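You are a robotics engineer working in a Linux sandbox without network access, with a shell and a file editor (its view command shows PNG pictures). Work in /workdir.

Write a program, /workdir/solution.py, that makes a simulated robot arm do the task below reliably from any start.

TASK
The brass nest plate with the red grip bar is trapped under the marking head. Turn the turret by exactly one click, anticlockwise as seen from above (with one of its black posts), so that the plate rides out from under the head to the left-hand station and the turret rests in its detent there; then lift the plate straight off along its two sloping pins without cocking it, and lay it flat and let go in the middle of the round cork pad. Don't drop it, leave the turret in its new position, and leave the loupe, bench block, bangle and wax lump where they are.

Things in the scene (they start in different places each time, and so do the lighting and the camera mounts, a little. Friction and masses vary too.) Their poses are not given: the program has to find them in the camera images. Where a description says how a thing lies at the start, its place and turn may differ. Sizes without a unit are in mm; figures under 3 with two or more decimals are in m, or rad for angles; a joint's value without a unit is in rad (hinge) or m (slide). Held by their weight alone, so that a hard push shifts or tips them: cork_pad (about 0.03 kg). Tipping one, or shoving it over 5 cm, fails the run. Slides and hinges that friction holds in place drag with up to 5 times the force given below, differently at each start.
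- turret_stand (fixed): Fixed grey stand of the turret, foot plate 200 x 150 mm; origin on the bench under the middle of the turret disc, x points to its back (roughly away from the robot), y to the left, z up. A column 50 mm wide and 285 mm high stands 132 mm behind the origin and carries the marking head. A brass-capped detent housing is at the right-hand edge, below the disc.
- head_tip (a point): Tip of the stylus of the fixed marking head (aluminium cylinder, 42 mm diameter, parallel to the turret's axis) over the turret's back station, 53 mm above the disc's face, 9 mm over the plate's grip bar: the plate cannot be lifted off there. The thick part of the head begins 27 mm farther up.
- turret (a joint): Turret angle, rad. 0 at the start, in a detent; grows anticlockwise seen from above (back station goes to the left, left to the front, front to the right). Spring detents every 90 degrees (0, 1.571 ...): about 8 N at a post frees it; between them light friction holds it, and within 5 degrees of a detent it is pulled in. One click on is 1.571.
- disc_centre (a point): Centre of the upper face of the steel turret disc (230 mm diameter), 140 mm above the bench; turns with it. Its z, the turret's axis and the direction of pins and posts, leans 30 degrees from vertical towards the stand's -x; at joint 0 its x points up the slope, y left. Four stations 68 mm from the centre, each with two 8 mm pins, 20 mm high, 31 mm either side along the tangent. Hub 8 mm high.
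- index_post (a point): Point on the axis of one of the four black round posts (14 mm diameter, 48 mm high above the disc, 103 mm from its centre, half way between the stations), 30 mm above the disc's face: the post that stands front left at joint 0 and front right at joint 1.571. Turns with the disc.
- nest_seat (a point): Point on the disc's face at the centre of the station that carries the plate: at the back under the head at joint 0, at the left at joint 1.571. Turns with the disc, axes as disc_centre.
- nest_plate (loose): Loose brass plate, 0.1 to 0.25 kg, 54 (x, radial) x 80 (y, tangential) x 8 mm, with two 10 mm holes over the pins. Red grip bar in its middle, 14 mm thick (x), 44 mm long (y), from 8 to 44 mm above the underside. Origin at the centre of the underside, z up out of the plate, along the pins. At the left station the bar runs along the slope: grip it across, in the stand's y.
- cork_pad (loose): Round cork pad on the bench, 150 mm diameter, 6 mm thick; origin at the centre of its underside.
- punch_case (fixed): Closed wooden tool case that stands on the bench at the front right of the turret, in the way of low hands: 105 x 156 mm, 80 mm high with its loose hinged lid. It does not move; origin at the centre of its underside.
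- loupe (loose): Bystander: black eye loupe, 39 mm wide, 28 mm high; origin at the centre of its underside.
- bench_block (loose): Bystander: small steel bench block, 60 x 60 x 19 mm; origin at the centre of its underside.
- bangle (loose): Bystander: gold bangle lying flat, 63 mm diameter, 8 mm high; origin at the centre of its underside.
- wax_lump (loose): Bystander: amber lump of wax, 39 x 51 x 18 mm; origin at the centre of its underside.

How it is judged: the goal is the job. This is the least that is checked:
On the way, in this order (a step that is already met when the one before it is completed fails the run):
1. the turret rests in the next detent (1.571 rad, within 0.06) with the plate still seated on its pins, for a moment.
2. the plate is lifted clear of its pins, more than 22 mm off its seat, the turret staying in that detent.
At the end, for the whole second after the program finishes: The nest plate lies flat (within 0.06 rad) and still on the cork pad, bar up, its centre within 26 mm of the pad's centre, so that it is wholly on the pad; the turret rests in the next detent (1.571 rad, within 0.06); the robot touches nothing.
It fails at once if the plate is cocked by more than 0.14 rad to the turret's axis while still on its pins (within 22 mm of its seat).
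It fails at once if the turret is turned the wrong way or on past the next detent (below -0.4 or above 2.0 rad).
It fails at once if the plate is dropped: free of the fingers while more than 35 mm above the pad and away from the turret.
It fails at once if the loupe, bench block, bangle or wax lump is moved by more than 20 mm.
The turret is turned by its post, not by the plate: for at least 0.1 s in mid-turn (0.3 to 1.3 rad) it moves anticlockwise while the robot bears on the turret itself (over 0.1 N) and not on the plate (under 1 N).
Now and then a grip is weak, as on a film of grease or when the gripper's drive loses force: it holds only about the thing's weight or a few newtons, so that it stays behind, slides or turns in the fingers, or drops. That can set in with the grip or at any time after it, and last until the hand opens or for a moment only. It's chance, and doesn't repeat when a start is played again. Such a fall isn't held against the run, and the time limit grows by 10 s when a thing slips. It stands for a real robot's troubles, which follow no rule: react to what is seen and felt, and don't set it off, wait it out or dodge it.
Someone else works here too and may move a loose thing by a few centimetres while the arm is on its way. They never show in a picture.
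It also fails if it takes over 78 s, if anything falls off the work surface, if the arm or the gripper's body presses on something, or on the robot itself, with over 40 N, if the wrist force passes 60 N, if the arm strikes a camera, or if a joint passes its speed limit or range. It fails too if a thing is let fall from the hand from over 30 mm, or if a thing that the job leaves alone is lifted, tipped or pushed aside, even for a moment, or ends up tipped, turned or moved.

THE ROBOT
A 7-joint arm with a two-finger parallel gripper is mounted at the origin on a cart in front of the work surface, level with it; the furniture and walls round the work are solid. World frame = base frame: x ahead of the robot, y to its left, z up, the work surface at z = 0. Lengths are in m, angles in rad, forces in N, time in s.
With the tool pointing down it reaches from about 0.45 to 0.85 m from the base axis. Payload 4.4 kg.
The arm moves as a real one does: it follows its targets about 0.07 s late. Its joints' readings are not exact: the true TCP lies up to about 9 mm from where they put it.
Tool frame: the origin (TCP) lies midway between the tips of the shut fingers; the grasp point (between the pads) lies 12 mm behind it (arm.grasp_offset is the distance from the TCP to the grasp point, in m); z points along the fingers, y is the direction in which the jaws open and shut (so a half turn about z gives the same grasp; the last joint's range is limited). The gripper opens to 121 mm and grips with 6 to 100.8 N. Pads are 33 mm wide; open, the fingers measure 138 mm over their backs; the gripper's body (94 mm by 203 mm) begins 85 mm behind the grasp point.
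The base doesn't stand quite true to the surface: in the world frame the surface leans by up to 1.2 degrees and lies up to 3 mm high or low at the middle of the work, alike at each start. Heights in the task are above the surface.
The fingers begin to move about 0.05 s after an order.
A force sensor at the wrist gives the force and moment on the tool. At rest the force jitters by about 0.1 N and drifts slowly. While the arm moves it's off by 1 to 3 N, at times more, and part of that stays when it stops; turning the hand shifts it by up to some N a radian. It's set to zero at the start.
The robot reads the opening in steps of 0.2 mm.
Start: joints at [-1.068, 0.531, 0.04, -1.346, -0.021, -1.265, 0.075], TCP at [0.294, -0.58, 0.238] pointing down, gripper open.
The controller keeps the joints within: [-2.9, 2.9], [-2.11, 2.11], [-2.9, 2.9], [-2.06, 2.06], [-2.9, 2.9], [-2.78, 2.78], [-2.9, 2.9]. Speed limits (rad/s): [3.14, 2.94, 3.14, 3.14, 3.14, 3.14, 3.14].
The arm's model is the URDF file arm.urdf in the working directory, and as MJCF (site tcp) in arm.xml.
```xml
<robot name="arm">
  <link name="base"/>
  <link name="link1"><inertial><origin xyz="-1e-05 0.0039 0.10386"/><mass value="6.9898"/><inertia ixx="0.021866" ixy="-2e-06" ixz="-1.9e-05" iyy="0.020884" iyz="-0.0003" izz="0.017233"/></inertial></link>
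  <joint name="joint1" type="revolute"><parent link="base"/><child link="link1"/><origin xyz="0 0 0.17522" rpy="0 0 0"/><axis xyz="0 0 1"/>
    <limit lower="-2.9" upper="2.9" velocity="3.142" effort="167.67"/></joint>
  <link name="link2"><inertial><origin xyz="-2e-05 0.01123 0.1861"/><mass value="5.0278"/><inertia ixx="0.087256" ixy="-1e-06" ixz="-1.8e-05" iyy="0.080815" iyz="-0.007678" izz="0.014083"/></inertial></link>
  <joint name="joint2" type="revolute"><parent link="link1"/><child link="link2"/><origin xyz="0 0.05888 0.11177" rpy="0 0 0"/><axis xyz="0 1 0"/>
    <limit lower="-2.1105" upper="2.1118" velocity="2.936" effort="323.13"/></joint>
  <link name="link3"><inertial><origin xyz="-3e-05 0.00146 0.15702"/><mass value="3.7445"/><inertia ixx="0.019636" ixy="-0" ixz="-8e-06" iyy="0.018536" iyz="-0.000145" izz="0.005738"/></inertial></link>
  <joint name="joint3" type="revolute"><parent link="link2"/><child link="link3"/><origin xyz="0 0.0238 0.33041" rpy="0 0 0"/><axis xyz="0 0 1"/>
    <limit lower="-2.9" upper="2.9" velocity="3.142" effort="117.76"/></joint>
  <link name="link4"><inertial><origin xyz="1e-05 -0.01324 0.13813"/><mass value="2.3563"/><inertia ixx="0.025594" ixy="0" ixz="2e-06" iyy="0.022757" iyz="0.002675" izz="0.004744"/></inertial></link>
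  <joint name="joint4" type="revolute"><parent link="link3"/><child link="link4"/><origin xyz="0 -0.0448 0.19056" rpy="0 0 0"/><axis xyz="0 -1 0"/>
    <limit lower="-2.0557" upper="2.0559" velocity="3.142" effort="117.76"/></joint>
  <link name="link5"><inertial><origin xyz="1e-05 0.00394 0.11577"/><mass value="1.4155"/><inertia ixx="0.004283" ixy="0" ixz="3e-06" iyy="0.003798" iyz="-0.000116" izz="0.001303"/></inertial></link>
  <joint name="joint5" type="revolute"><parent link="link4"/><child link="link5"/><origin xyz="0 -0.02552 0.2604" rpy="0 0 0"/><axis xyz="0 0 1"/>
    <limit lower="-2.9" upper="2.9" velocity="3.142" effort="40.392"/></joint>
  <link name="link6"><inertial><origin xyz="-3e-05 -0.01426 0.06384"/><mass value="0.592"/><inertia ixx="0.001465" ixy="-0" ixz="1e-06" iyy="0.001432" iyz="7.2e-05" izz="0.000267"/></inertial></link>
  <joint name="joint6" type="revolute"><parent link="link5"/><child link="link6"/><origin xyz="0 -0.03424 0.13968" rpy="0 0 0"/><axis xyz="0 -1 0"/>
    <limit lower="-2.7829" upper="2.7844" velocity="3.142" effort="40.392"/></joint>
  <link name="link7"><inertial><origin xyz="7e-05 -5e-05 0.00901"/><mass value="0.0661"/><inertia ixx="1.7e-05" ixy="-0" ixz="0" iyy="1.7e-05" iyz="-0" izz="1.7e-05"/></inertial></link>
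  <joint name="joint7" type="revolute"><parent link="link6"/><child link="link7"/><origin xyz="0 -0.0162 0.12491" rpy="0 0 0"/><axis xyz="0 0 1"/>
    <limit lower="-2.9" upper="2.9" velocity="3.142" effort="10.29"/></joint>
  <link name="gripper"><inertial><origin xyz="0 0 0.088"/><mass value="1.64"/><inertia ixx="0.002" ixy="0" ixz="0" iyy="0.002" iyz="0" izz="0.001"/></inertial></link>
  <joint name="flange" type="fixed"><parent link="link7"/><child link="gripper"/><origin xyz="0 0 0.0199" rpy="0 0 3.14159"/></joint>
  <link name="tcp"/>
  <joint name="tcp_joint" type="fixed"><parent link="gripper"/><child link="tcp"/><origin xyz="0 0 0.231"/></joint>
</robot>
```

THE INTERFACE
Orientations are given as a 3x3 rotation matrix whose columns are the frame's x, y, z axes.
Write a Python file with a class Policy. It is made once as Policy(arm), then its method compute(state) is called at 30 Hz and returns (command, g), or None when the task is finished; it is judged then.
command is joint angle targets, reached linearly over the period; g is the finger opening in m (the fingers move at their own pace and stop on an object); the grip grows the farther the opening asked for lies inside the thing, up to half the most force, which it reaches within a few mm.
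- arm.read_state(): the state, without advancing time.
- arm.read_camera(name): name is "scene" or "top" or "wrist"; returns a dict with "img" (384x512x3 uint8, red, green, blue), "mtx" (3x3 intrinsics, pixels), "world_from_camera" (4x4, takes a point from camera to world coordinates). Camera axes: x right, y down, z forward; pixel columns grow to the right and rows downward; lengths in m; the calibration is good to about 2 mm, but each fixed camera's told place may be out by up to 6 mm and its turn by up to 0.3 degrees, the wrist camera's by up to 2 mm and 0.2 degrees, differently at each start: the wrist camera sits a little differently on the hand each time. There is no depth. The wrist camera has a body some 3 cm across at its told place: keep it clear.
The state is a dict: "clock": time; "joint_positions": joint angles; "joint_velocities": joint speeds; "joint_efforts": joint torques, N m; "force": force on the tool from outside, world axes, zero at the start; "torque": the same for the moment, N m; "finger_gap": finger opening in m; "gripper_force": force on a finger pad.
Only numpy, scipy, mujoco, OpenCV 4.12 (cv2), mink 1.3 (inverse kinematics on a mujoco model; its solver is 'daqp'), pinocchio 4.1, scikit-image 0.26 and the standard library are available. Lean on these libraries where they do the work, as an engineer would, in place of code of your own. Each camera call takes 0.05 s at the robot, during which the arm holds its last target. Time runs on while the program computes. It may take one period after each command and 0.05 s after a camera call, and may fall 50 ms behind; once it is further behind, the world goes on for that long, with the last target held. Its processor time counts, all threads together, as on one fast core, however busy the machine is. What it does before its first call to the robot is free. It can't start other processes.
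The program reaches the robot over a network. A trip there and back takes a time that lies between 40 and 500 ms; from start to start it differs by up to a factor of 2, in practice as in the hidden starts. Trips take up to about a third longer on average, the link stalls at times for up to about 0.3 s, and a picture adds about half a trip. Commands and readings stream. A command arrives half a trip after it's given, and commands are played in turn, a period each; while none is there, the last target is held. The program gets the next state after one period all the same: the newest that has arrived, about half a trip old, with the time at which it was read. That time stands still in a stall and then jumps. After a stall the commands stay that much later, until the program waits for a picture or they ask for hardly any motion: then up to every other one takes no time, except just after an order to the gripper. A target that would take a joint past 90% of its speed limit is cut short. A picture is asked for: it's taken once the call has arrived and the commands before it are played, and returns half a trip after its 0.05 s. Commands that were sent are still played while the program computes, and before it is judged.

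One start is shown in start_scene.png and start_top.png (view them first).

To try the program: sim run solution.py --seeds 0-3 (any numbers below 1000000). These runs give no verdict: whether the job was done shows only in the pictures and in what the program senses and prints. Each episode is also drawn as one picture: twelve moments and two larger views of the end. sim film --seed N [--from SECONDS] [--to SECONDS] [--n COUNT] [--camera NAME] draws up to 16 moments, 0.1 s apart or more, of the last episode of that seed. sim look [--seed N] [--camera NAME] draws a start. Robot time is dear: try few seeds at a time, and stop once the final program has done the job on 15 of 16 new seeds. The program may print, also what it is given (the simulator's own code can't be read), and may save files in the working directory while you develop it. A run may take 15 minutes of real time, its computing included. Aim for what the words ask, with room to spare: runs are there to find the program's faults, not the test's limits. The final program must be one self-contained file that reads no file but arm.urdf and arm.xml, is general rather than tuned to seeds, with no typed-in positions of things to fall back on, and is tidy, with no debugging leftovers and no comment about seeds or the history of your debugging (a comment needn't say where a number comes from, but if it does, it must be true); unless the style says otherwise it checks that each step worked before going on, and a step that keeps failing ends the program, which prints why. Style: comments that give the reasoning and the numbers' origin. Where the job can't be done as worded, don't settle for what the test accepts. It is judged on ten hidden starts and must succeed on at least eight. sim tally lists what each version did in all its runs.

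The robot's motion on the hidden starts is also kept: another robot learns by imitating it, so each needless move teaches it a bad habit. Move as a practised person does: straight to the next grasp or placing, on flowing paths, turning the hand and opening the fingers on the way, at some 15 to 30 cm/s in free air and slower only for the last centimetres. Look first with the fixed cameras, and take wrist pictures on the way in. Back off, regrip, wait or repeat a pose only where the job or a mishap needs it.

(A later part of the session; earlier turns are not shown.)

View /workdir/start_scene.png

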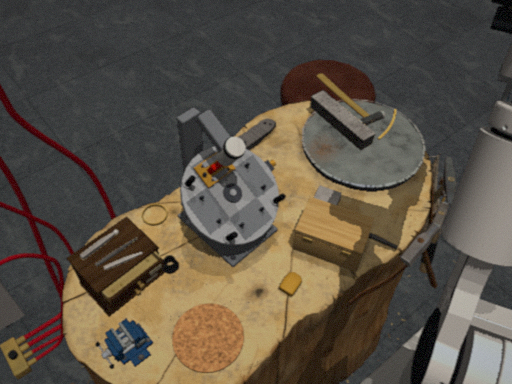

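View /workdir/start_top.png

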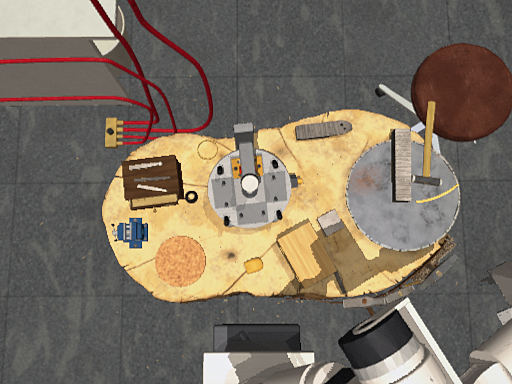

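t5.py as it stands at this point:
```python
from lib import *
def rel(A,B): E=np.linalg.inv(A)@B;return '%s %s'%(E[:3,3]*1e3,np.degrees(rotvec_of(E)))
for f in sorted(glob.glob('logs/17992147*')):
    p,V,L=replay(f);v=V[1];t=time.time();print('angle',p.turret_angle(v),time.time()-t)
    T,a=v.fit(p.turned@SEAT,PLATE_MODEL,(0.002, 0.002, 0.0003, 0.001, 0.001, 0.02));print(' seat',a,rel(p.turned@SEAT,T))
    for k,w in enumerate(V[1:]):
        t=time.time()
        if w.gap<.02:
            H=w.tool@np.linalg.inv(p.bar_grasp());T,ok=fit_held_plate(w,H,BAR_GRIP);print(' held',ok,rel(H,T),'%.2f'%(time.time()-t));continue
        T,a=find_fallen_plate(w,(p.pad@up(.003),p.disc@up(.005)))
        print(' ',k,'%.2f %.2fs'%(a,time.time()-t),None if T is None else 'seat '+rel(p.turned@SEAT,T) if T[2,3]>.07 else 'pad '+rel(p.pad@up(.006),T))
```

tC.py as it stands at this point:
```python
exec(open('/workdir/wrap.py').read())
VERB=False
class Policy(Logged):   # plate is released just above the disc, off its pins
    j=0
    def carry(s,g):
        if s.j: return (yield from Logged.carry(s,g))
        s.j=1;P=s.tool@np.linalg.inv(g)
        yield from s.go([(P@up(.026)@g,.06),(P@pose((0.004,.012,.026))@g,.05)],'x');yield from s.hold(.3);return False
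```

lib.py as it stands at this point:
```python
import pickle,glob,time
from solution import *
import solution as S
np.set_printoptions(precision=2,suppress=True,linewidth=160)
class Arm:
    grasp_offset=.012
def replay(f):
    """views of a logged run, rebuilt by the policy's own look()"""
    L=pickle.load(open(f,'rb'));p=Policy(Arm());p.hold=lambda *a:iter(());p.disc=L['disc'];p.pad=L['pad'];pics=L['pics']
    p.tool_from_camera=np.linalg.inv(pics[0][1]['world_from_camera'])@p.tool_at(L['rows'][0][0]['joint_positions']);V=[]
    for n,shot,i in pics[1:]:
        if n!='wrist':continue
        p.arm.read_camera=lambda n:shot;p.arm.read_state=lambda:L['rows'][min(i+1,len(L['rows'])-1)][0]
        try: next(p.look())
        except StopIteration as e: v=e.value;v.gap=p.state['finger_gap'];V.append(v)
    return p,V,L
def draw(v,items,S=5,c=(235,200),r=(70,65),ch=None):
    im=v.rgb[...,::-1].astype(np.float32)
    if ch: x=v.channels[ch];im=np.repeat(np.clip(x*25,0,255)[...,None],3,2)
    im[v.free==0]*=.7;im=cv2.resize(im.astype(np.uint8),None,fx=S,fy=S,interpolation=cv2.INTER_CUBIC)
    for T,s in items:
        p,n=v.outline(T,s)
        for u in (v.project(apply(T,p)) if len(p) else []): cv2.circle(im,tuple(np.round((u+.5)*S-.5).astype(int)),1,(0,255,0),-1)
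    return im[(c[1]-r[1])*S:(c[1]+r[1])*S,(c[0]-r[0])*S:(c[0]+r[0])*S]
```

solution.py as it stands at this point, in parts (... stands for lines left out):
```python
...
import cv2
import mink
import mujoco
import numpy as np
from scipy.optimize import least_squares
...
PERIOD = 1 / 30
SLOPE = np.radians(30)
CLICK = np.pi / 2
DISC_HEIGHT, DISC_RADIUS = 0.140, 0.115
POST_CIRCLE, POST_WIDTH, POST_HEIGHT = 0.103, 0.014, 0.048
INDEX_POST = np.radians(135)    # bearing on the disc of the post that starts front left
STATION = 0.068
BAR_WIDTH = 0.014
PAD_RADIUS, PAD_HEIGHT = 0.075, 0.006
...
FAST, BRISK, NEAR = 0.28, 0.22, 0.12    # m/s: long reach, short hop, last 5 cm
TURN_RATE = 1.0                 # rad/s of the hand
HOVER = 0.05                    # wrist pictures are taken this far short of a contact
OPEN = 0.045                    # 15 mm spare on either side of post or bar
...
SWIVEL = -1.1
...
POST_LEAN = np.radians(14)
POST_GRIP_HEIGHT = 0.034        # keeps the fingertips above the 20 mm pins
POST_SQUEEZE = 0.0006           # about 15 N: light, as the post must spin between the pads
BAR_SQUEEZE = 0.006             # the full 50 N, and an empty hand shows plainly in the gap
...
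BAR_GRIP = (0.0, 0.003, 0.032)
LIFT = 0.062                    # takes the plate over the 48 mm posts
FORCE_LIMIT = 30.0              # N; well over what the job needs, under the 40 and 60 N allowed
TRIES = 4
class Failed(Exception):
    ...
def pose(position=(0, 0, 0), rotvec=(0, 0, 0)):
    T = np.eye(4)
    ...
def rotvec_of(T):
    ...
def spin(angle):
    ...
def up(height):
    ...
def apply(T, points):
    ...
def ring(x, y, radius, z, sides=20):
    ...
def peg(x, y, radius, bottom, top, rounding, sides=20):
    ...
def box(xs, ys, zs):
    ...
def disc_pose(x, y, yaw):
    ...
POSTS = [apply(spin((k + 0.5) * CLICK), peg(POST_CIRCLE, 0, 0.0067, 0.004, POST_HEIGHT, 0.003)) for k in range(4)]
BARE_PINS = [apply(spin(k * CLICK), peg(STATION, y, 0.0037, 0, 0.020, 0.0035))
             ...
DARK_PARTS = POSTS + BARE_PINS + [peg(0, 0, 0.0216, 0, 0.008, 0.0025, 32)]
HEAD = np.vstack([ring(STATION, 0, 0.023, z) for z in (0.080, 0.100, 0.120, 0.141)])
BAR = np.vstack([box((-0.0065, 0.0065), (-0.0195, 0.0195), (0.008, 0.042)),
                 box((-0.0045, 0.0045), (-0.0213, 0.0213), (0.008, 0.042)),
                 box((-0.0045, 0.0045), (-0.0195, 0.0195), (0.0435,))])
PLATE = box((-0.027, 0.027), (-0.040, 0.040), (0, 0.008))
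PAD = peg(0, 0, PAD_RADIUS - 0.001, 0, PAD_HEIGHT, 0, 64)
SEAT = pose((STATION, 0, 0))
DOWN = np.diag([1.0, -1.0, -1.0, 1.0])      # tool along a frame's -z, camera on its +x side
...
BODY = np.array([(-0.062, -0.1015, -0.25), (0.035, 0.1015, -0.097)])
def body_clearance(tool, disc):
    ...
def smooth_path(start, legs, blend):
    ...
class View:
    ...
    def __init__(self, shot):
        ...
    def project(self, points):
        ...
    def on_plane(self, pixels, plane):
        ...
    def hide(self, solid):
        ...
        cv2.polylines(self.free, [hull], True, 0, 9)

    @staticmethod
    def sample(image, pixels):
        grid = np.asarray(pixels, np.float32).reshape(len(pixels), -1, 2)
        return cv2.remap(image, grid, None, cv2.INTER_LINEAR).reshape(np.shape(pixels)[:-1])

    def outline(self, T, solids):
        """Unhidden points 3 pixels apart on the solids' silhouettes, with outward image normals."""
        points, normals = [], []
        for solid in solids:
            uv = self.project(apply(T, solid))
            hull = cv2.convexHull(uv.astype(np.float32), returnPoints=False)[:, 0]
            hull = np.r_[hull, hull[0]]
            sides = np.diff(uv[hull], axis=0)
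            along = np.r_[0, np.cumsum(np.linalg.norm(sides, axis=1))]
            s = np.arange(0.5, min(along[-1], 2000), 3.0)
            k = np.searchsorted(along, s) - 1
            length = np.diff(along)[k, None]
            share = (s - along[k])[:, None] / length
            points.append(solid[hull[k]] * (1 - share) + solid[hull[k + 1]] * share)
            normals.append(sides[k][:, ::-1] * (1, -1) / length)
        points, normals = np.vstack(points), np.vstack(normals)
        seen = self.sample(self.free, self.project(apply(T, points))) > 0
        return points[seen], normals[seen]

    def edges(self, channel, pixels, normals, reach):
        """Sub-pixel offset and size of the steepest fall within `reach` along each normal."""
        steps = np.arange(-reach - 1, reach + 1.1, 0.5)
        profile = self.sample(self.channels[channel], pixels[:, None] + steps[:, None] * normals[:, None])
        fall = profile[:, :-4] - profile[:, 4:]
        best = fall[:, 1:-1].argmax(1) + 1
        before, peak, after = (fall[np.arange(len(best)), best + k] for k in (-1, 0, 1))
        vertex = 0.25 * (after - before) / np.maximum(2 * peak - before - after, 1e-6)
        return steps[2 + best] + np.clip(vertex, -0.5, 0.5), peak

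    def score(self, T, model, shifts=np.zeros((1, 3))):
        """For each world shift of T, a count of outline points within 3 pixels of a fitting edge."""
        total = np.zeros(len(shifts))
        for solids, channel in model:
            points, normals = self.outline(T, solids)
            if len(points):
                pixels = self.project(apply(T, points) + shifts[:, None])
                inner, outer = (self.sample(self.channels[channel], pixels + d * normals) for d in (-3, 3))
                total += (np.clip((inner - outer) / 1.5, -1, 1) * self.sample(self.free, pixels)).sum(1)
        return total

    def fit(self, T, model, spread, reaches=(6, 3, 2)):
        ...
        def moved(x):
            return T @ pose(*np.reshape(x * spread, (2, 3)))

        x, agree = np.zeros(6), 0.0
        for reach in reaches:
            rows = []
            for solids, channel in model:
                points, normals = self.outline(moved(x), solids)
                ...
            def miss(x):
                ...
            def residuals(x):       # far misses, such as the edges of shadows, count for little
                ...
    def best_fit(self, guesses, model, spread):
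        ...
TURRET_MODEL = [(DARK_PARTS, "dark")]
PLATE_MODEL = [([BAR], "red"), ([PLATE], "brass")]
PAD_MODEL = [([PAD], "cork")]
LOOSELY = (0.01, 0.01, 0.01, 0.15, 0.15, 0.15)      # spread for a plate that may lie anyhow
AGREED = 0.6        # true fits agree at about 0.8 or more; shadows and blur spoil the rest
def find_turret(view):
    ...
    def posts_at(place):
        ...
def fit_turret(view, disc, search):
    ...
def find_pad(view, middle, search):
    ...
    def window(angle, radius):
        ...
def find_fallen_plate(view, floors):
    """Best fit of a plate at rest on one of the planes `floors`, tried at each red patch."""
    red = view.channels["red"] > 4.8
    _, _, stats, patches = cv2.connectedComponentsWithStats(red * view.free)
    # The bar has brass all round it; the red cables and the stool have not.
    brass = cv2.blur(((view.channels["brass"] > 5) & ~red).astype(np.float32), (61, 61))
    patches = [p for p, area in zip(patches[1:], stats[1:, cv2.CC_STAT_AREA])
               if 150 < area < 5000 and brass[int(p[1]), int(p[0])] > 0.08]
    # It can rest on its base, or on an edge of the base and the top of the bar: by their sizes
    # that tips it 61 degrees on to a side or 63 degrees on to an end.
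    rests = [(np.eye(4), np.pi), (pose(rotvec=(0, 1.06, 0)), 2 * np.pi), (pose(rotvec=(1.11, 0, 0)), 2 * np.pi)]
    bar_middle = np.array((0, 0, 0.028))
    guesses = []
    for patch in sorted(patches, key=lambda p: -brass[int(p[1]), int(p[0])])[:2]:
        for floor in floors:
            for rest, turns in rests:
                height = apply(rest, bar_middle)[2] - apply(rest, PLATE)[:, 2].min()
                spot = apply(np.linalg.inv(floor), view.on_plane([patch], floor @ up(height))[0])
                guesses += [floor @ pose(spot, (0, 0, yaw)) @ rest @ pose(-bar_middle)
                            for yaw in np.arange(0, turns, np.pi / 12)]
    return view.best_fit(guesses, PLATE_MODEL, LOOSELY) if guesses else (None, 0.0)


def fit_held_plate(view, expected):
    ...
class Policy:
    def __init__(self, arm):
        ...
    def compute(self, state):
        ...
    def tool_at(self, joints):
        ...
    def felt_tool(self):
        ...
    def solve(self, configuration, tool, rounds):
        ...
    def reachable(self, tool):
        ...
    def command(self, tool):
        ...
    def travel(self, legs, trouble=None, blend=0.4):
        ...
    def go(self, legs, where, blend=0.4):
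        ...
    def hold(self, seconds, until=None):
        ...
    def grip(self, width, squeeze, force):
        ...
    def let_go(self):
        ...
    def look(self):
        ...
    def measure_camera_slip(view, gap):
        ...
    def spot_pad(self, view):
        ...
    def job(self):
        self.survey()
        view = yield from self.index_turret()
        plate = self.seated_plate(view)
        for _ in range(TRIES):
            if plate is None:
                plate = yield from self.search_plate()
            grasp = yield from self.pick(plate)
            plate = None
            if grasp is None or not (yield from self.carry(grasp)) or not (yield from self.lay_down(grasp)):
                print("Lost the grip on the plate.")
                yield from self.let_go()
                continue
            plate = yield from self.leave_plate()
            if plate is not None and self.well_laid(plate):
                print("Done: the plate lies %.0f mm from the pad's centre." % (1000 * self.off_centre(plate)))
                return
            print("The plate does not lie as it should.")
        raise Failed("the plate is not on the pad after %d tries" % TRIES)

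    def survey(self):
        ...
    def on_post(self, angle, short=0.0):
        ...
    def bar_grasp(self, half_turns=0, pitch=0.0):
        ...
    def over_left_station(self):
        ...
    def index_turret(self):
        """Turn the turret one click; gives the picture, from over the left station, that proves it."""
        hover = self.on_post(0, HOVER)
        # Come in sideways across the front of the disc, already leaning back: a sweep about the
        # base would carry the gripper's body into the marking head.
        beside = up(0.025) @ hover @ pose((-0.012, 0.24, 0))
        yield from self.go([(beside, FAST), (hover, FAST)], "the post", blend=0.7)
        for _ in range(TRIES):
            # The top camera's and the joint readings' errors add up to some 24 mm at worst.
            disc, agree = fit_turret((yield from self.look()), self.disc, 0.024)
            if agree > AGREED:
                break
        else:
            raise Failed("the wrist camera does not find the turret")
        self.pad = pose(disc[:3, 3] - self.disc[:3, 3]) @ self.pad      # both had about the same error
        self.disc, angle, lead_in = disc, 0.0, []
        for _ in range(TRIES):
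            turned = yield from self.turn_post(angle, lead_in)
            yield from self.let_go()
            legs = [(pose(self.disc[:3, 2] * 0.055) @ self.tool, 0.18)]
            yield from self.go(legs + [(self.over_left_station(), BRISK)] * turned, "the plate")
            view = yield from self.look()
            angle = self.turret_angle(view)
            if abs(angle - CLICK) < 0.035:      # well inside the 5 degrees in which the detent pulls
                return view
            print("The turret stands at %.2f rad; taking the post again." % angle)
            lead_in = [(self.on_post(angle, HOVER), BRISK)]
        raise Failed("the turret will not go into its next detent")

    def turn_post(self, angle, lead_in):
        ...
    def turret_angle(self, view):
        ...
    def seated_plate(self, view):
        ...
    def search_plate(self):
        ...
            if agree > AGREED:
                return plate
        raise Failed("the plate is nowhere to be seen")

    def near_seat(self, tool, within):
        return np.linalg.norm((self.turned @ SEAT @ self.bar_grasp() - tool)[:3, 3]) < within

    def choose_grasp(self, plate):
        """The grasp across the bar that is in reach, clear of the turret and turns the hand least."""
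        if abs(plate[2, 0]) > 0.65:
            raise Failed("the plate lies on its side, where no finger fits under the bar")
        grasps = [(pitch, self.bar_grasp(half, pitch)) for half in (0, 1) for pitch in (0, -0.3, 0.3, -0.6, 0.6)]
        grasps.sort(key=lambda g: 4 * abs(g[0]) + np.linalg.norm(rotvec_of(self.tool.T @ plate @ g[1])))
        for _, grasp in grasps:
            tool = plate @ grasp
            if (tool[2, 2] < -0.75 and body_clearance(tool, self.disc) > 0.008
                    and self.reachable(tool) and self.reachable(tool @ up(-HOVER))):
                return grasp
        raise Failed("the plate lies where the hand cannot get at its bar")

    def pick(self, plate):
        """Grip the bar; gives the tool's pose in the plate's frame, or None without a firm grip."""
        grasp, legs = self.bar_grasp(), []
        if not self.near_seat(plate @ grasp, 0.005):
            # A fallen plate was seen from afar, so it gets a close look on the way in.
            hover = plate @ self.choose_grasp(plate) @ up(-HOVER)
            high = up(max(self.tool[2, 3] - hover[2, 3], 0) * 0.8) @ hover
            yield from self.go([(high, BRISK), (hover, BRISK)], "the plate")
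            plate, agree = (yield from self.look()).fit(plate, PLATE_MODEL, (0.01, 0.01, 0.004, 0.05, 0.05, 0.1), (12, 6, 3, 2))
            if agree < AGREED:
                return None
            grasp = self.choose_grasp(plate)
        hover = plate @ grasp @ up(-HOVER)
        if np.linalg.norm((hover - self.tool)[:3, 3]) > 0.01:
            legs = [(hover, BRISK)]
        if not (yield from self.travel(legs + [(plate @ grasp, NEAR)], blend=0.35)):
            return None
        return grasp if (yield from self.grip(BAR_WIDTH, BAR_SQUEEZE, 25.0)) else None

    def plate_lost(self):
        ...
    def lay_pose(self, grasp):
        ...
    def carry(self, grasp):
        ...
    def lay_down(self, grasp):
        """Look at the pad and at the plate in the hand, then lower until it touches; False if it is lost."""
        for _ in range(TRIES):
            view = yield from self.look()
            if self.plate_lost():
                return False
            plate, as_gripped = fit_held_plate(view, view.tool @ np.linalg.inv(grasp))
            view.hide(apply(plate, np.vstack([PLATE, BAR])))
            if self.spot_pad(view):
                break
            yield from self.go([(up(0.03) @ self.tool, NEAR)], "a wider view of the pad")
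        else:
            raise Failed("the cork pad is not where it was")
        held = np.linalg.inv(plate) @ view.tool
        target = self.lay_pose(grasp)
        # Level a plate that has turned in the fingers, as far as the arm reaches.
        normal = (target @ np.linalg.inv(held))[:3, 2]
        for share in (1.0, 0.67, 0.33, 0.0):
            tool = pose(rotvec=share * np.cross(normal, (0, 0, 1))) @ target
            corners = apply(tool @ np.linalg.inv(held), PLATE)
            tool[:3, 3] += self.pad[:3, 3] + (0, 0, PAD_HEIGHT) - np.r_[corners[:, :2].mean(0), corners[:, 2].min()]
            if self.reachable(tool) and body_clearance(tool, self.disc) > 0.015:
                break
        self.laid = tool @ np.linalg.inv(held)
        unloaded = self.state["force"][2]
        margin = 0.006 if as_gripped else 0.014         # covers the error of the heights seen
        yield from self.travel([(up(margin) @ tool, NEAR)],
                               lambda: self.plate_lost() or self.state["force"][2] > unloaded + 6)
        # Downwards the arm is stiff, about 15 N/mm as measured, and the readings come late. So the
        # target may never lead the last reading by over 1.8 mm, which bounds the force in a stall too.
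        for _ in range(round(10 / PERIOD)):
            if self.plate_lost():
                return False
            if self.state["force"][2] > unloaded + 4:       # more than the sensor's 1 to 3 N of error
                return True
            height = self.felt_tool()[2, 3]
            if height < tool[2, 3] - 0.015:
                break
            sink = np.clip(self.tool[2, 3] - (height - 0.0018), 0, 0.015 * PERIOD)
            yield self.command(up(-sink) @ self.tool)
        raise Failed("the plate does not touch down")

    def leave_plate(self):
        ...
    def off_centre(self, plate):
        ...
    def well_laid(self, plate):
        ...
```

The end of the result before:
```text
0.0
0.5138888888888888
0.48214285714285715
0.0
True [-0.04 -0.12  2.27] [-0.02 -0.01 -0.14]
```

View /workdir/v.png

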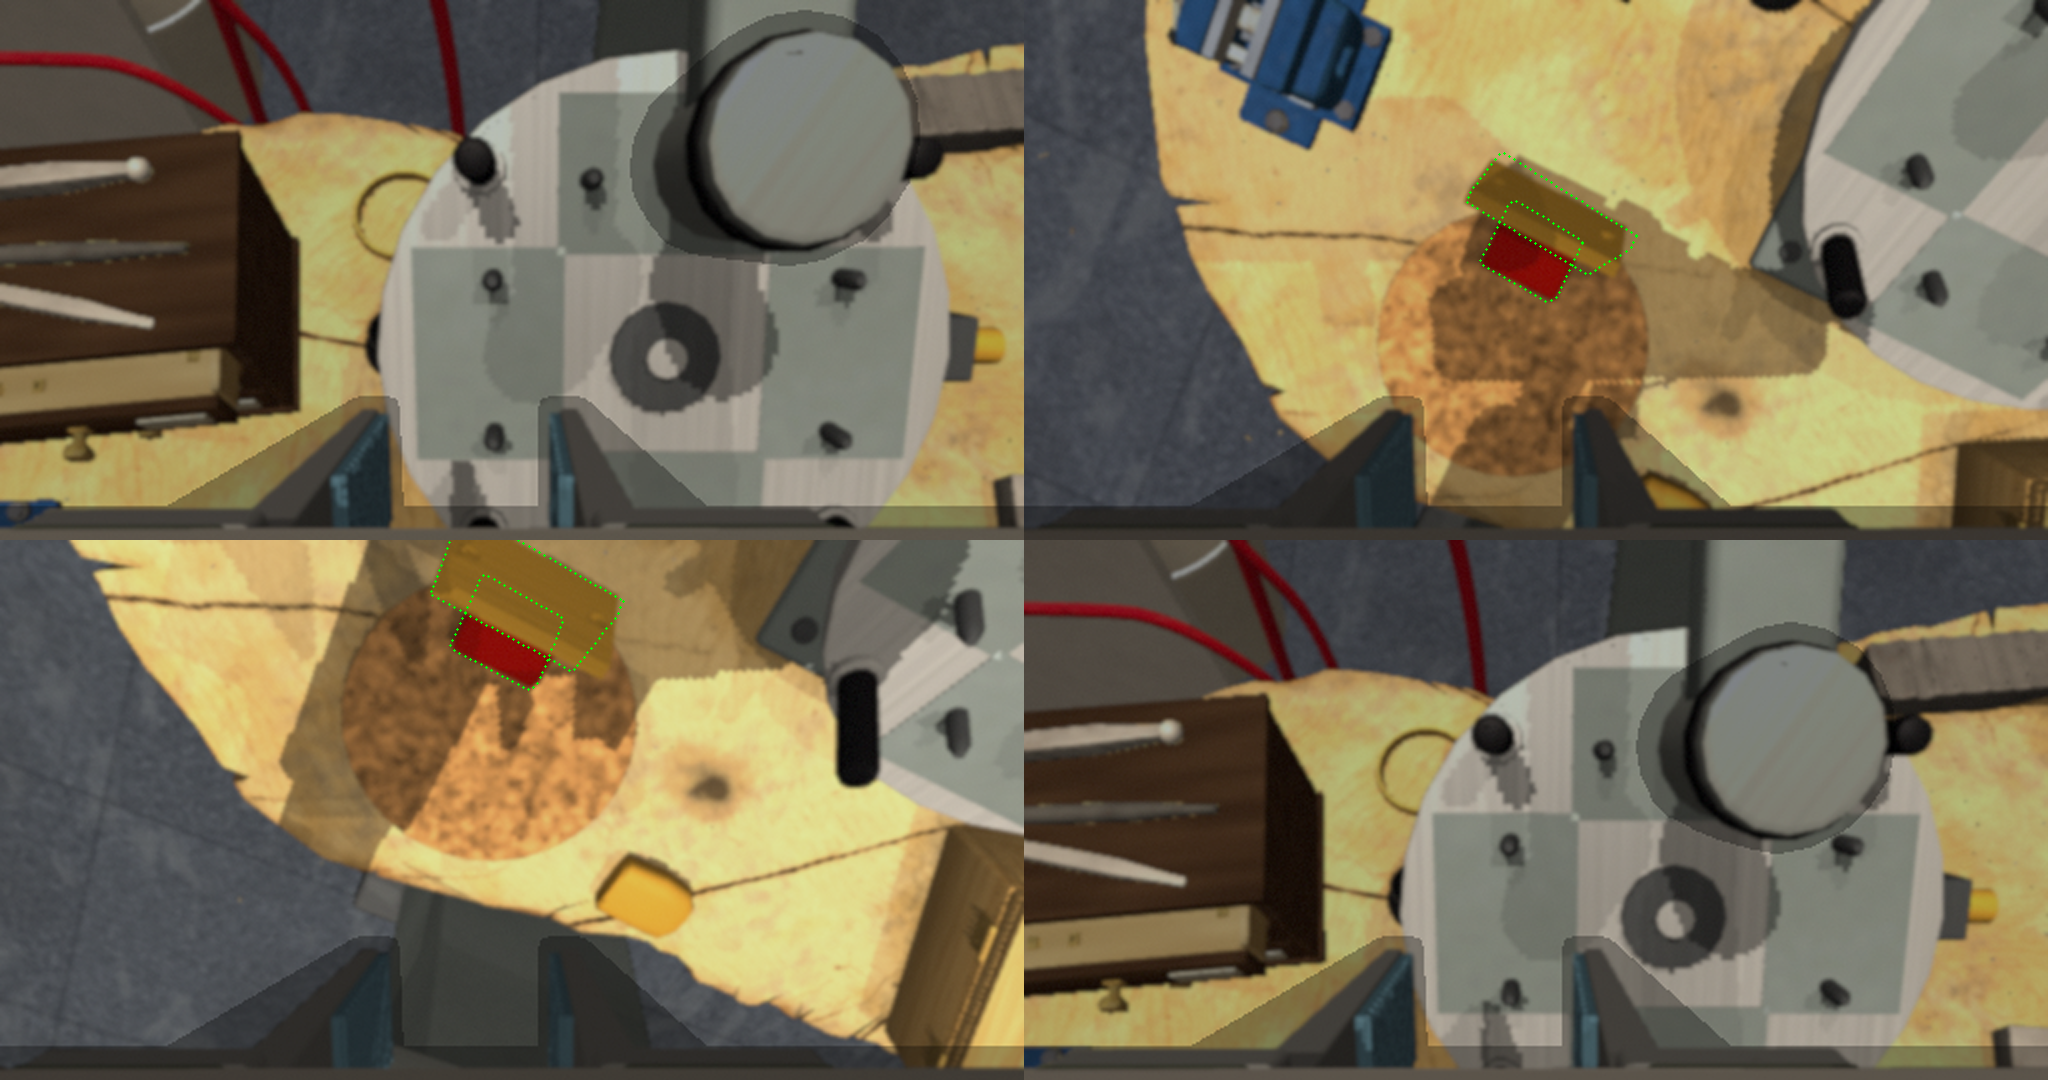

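```bash
cd /workdir; python3 - <<'E'
from lib import *
for f in sorted(glob.glob('logs/*'))[2:]:
    L=pickle.load(open(f,'rb'));R=L['rows'];held=False;out=[]
    for st,F,T,r in R:
        if r is None: break
        if abs(r[1]-.008)>1e-4: held=False
        elif st['gripper_force']>48: held=True
        elif held: out.append((round(st['clock'],2),round(st['gripper_force'],1),round(F[2,3]*1e3)))
    print(f,out[:12])
rows=[]
for f in sorted(glob.glob('data/start*'))[:4]:
    d=pickle.load(open(f,'rb'));r=[]
    for n in('top','scene'):
        v=View(d[n]);u=v.project(np.array([.58,.27,.06])).astype(int);S=4;w=75;u[0]=max(u[0],w);u[1]=min(u[1],384-w)
        im=cv2.resize(v.rgb[u[1]-w:u[1]+w,u[0]-w:u[0]+w,::-1],None,fx=S,fy=S,interpolation=cv2.INTER_CUBIC)
        z=.12
        for x in np.arange(.5,.751,.05):
            for y in np.arange(.15,.41,.05):
                q=((v.project(np.array([x,y,z]))-(u-w)+.5)*S).astype(int);cv2.circle(im,tuple(q),3,(0,255,0) if abs(x-.6)<.01 else (255,0,255) if abs(y-.25)<.01 else (255,255,0),-1)
        r.append(im)
    rows.append(np.vstack(r))
cv2.imwrite('v.png',np.hstack(rows[:3]))
E
```

View /workdir/v.png

```text
logs/1799214727629411294.pkl []
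logs/1799214727632041716.pkl []
logs/1799214727633280307.pkl []
logs/1799214727634392027.pkl []
logs/1799214865211046940.pkl []
logs/1799214865214081562.pkl []
logs/1799214865226529991.pkl []
logs/1799214865310859761.pkl [(11.17, 37.8, 205), (11.2, 19.5, 208), (11.22, 17.0, 209)]
logs/1799214889721427711.pkl []
logs/1799214890071647361.pkl [(12.06, 23.9, 178), (12.07, 19.1, 175), (12.12, 15.9, 167), (12.12, 15.9, 167), (12.12, 15.9, 167), (12.12, 15.9, 167)]
logs/1799214890571058489.pkl []
logs/1799214891873849950.pkl []
logs/1799215023543126618.pkl [(16.65, 0.0, 190), (16.68, 0.0, 192), (16.7, 0.0, 195), (16.75, 0.0, 201), (16.78, 0.0, 205), (16.81, 0.0, 207)]
logs/1799215066094580453.pkl []
logs/1799215093614733837.pkl []
```

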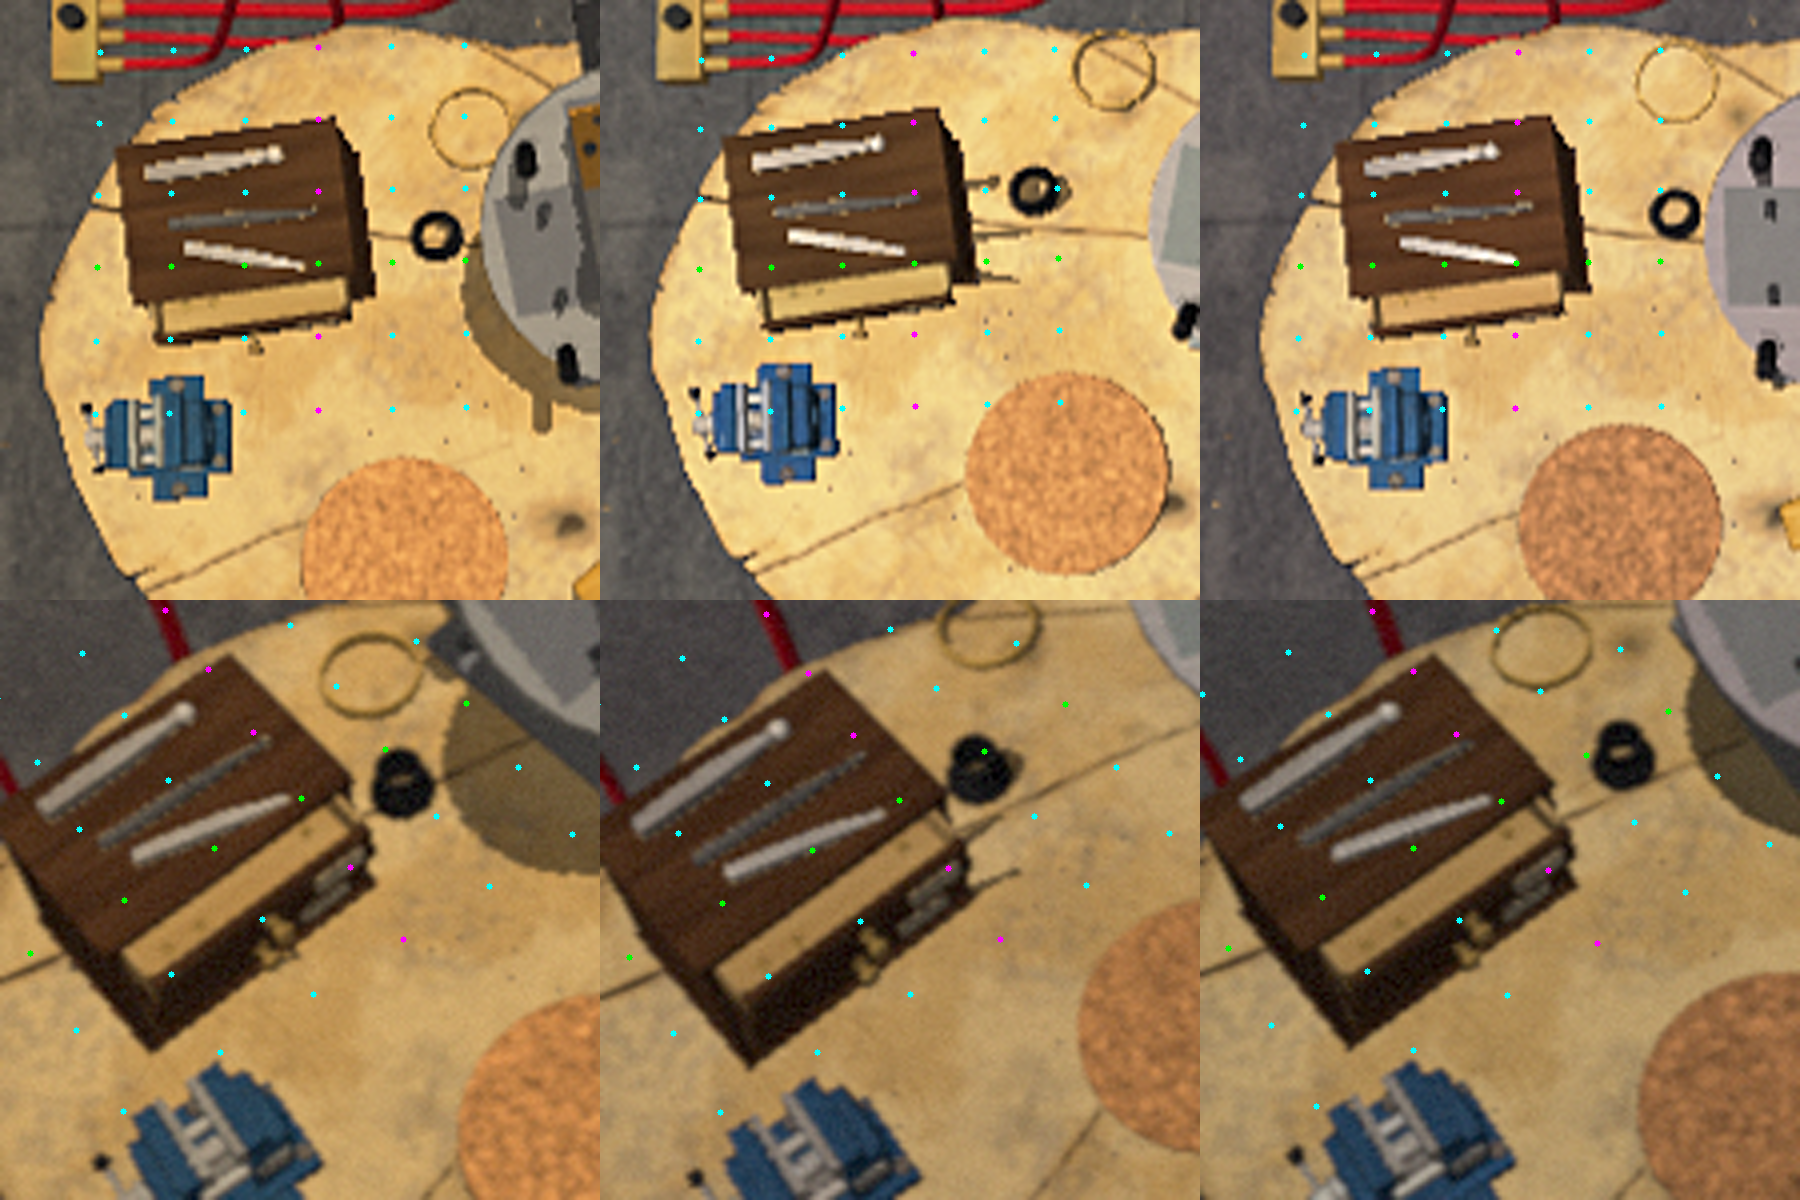

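```bash
cd /workdir; python3 - <<'E'
s=open('solution.py').read()
def rep(a,b):
    global s
    assert s.count(a)==1,a
    s=s.replace(a,b)
rep("that tips it 61 degrees on to a side or 63 degrees on to an end.","that is 119 degrees over on a side or 117 degrees over on an end.")
rep("(0, 1.06, 0)","(0, 2.08, 0)");rep("(1.11, 0, 0)","(2.03, 0, 0)")
rep('''        seen = self.sample(self.free, self.project(apply(T, points))) > 0
        return points[seen], normals[seen]
''','''        seen = self.sample(self.free, self.project(apply(T, points))) > 0
        # A point is hidden too if its sight line runs through a cover's bounding box (slab test).
        sight = apply(np.linalg.inv(T), self.camera[:3, 3]) - points
        for cover in covers:
            t = (np.array([cover.min(0), cover.max(0)])[:, None] - points) / (sight + 1e-12)
            seen &= t.max(0).min(1) < np.maximum(t.min(0).max(1), 0) + 0.002
        return points[seen], normals[seen]

    def outlines(self, T, model):
        """(points, normals, channel) for each part of a model whose parts may hide one another."""
        for solids, channel in model:
            covers = [solid for others, _ in model if others is not solids for solid in others]
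            yield *self.outline(T, solids, covers), channel
''')
rep("def outline(self, T, solids):","def outline(self, T, solids, covers):")
rep('''        for solids, channel in model:
            points, normals = self.outline(T, solids)
            if len(points):''','''        for points, normals, channel in self.outlines(T, model):
            if len(points):''')
rep('''            for solids, channel in model:
                points, normals = self.outline(moved(x), solids)
''','''            for points, normals, channel in self.outlines(moved(x), model):
''')
rep('''        for _ in range(TRIES):
            if plate is None:
                plate = yield from self.search_plate()
''','''        for _ in range(PLATE_TRIES):
            if plate is None:
                plate = yield from self.search_plate()
            if plate[2, 2] < 0.3:
                print("The plate lies on its side; tipping it back.")
                yield from self.tip_upright(plate)
                plate = None
                continue
''')
rep('after %d tries" % TRIES)','after %d tries" % PLATE_TRIES)')
rep("TRIES = 4\n","TRIES, PLATE_TRIES = 4, 6       # a fall can cost the plate two tries: one to right it, one to grip\n")
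rep('''        if abs(plate[2, 0]) > 0.65:
            raise Failed("the plate lies on its side, where no finger fits under the bar")
''','')
rep('''    def choose_grasp(self, plate):''','''    def drop_in(self, hover):
        """Legs to a pose over the bench that stay high until they are above it."""
        return [(up(0.8 * max(self.tool[2, 3] - hover[2, 3], 0)) @ hover, BRISK), (hover, BRISK)]

    def tip_upright(self, plate):
        """Push a plate that lies on its side over on to its base.

        No grasp can turn it through 119 degrees, but a push on its raised edge topples it. The
        fingers straddle the bar, which swings up between them.
        """
        on_side = abs(plate[2, 0]) > abs(plate[2, 1])
        edge, bar_span = (np.array((0.027, 0, 0)), 0.044) if on_side else (np.array((0, 0.040, 0)), BAR_WIDTH)
        foot, top = sorted(apply(plate, np.array((edge, -edge)) + (0, 0, 0.008)), key=lambda p: p[2])
        height = np.linalg.norm(top - foot)
        push = -plate[:3, 2] * (1, 1, 0) / np.linalg.norm(plate[:2, 2])
        # The fingers lead with their sides, half a pad's width from the TCP, and rise with the edge
        # so as not to drag it down. Half its height past upright the plate falls on by itself.
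        start = top - 0.010 * push - (0, 0, 0.014)
        upright = foot + (0, 0, height - 0.013)
        tips = np.array([start, upright, upright + 0.5 * height * push]) - 0.0165 * push
        hands = [spin(np.arctan2(push[1], push[0]) + half * np.pi) @ pose(rotvec=(0, lean, 0)) @ DOWN
                 for lean in (0, 0.2, -0.2) for half in (0, 1)]
        hands.sort(key=lambda T: 20 * np.hypot(*T[:2, 2]) + np.linalg.norm(rotvec_of(self.tool.T @ T)))
        for hand in hands:
            stroke = [pose(tip) @ hand for tip in tips]
            if all(body_clearance(T, self.disc) > 0.008 and self.reachable(T) for T in stroke):
                break
        else:
            raise Failed("the plate lies on its side where the hand cannot tip it back")
        self.opening = bar_span + 0.014
        yield from self.go(self.drop_in(up(HOVER) @ stroke[0]) + [(stroke[0], 0.08)], "the plate's raised edge")
        yield from self.travel([(T, 0.06) for T in stroke[1:]])
        yield from self.go([(up(0.10) @ self.tool, 0.18)], "a view of the plate")
        self.opening = OPEN

    def choose_grasp(self, plate):''')
rep('''            high = up(max(self.tool[2, 3] - hover[2, 3], 0) * 0.8) @ hover
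            yield from self.go([(high, BRISK), (hover, BRISK)], "the plate")
''','''            yield from self.go(self.drop_in(hover), "the plate")
''')
rep("margin = 0.006 if","margin = 0.005 if");rep("by over 1.8 mm","by over 1.5 mm");rep("height - 0.0018","height - 0.0015")
open('solution.py','w').write(s)
E
sed -i 's/p,n=v.outline(T,s)/p,n=v.outline(T,s,[])/' lib.py
python3 t5.py | awk '{print substr($0,1,90)}' | head -24
python3 - <<'E'
from lib import *
p,V,L=replay('logs/1799215093614733837.pkl');r=[]
for w in V[3:5]:
    t=time.time();T,a=find_fallen_plate(w,(p.pad@up(.003),p.disc@up(.005)));print(a,time.time()-t,T,apply(T,PLATE)[:,2].min()*1e3,p.pad[2,3]*1e3)
E
sim run tC.py --seeds 22-25
```

```text
angle 1.5691111739185317 0.01503896713256836
 seat 0.9833333333333333 [-0.11  1.36  0.02] [ 0.  -0.  -0.1]
  0 1.00 0.09s seat [-0.15  1.37  0.86] [ 0.63 -0.04 -0.06]
  1 1.00 0.09s seat [-0.1   1.31  0.69] [ 0.44 -0.03 -0.09]
  2 1.00 0.09s seat [-0.04  1.31  0.51] [ 0.37 -0.14 -0.17]
  3 0.93 0.09s seat [-1.13  2.05 -3.32] [-0.36 -0.15 -0.36]
  4 0.18 0.09s pad [ 131.29 -182.19   -1.6 ] [-20.51  -4.05 138.35]
0.9014084507042254 0.1003875732421875 [[ 0.36  0.02 -0.93  0.48]
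 [ 0.03 -1.   -0.    0.22]
 [-0.93 -0.03 -0.36  0.03]
 [ 0.    0.    0.    1.  ]] -1.4632679145490621 3.8202236171116235
0.12121212121212122 0.10472321510314941 [[-0.54 -0.61 -0.57  0.49]
 [ 0.79 -0.61 -0.09  0.23]
 [-0.3  -0.5   0.81  0.1 ]
 [ 0.    0.    0.    1.  ]] 66.99843573549875 3.8202236171116235
seed 22: ran (15.67 s, 0.1 s of it while the program computed)
  peaks (forces smoothed over 0.04 s; joint_speed as a share of its limit): {'wrist_N': 13.73, 'joint_speed': 0.4}
  printed:
      grip True 12.991181463003159 [2.5 4.  2.6] [-0.6 -0.5  0.3]
      grip True 50.39884328842163 [-0.2  0.1 -0.1] [-0.1 -0.3  0.2]
    Lost the grip on the plate.
    The plate lies on its side; tipping it back.
    Giving up: the plate lies on its side where the hand cannot tip it back
    /workdir/logs/1799215278174929494.pkl
seed 23: ran (31.88 s, 0.19 s of it while the program computed)
  peaks (forces smoothed over 0.04 s; joint_speed as a share of its limit): {'wrist_N': 16.46, 'joint_speed': 0.38}; upsets: ['cork_pad was moved 27 mm at 3.0 s']
  printed:
      grip True 1.6814331337809563 [-0.7  3.4 -0.6] [-0.2 -0.1  0.1]
      grip True 50.38909614086151 [-0.2  0.2 -2.4] [-0.5 -0.3  0.2]
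    Lost the grip on the plate.
      grip True 50.39864659309387 [-0.6 -1.  -0.4] [ 0.1 -0.2  0. ]
      touch err -10.0
    The plate does not lie as it should.
      grip True 50.393779277801514 [-0.3 -0.5 -2.2] [0.3 0.1 0.1]
      touch err 0.5
    Done: the plate lies 1 mm from the pad's centre.
    /workdir/logs/1799215278262906827.pkl
seed 24: ran (21.88 s, 0.11 s of it while the program computed)
  peaks (forces smoothed over 0.04 s; joint_speed as a share of its limit): {'wrist_N': 18.63, 'joint_speed': 0.37}; upsets: ['cork_pad was moved 35 mm at 3.2 s']
  printed:
      grip True 1.912703588604927 [0.2 3.8 0.8] [-0.2 -0.1  0.2]
      grip True 50.394278168678284 [-0.3  0.7 -0.2] [-0.2 -0.4  0.2]
    Lost the grip on the plate.
      grip True 50.392979979515076 [0.2 0.2 0.1] [-0.  -0.3  0.1]
      touch err 3.1
    Done: the plate lies 2 mm from the pad's centre.
    /workdir/logs/1799215278445306198.pkl
seed 25: stopped at 16.97 s: the force at the wrist passed 60 N (16.97 s, 0.07 s of it while the program computed)
  peaks (forces smoothed over 0.04 s; joint_speed as a share of its limit): {'wrist_N': 60.63, 'joint_speed': 0.33}
  printed:
      grip True 7.122203037142754 [-0.1  4.5  2.3] [-0.1 -0.4  0.1]
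      grip True 50.39988398551941 [0.1 0.1 1.1] [-0.3 -0.3  0.2]
    Lost the grip on the plate.
    /workdir/logs/1799215278343650205.pkl
    Giving up: bumped into something on the way to the plate
    /workdir/logs/1799215278343650205.pkl
seed 22 drawn, picture: /workdir/pics/film_33_22.png
seed 23 drawn, picture: /workdir/pics/film_33_23.png
seed 24 drawn, picture: /workdir/pics/film_33_24.png
seed 25 drawn, picture: /workdir/pics/film_33_25.png
4 run
Traceback (most recent call last):
  File "/workdir/t5.py", line 9, in <module>
    H=w.tool@np.linalg.inv(p.bar_grasp());T,ok=fit_held_plate(w,H,BAR_GRIP);print(' held',ok,rel(H,T),'%.2f'%(time.time()-t));continue
                                               ~~~~~~~~~~~~~~^^^^^^^^^^^^^^
TypeError: fit_held_plate() takes 2 positional arguments but 3 were given
```

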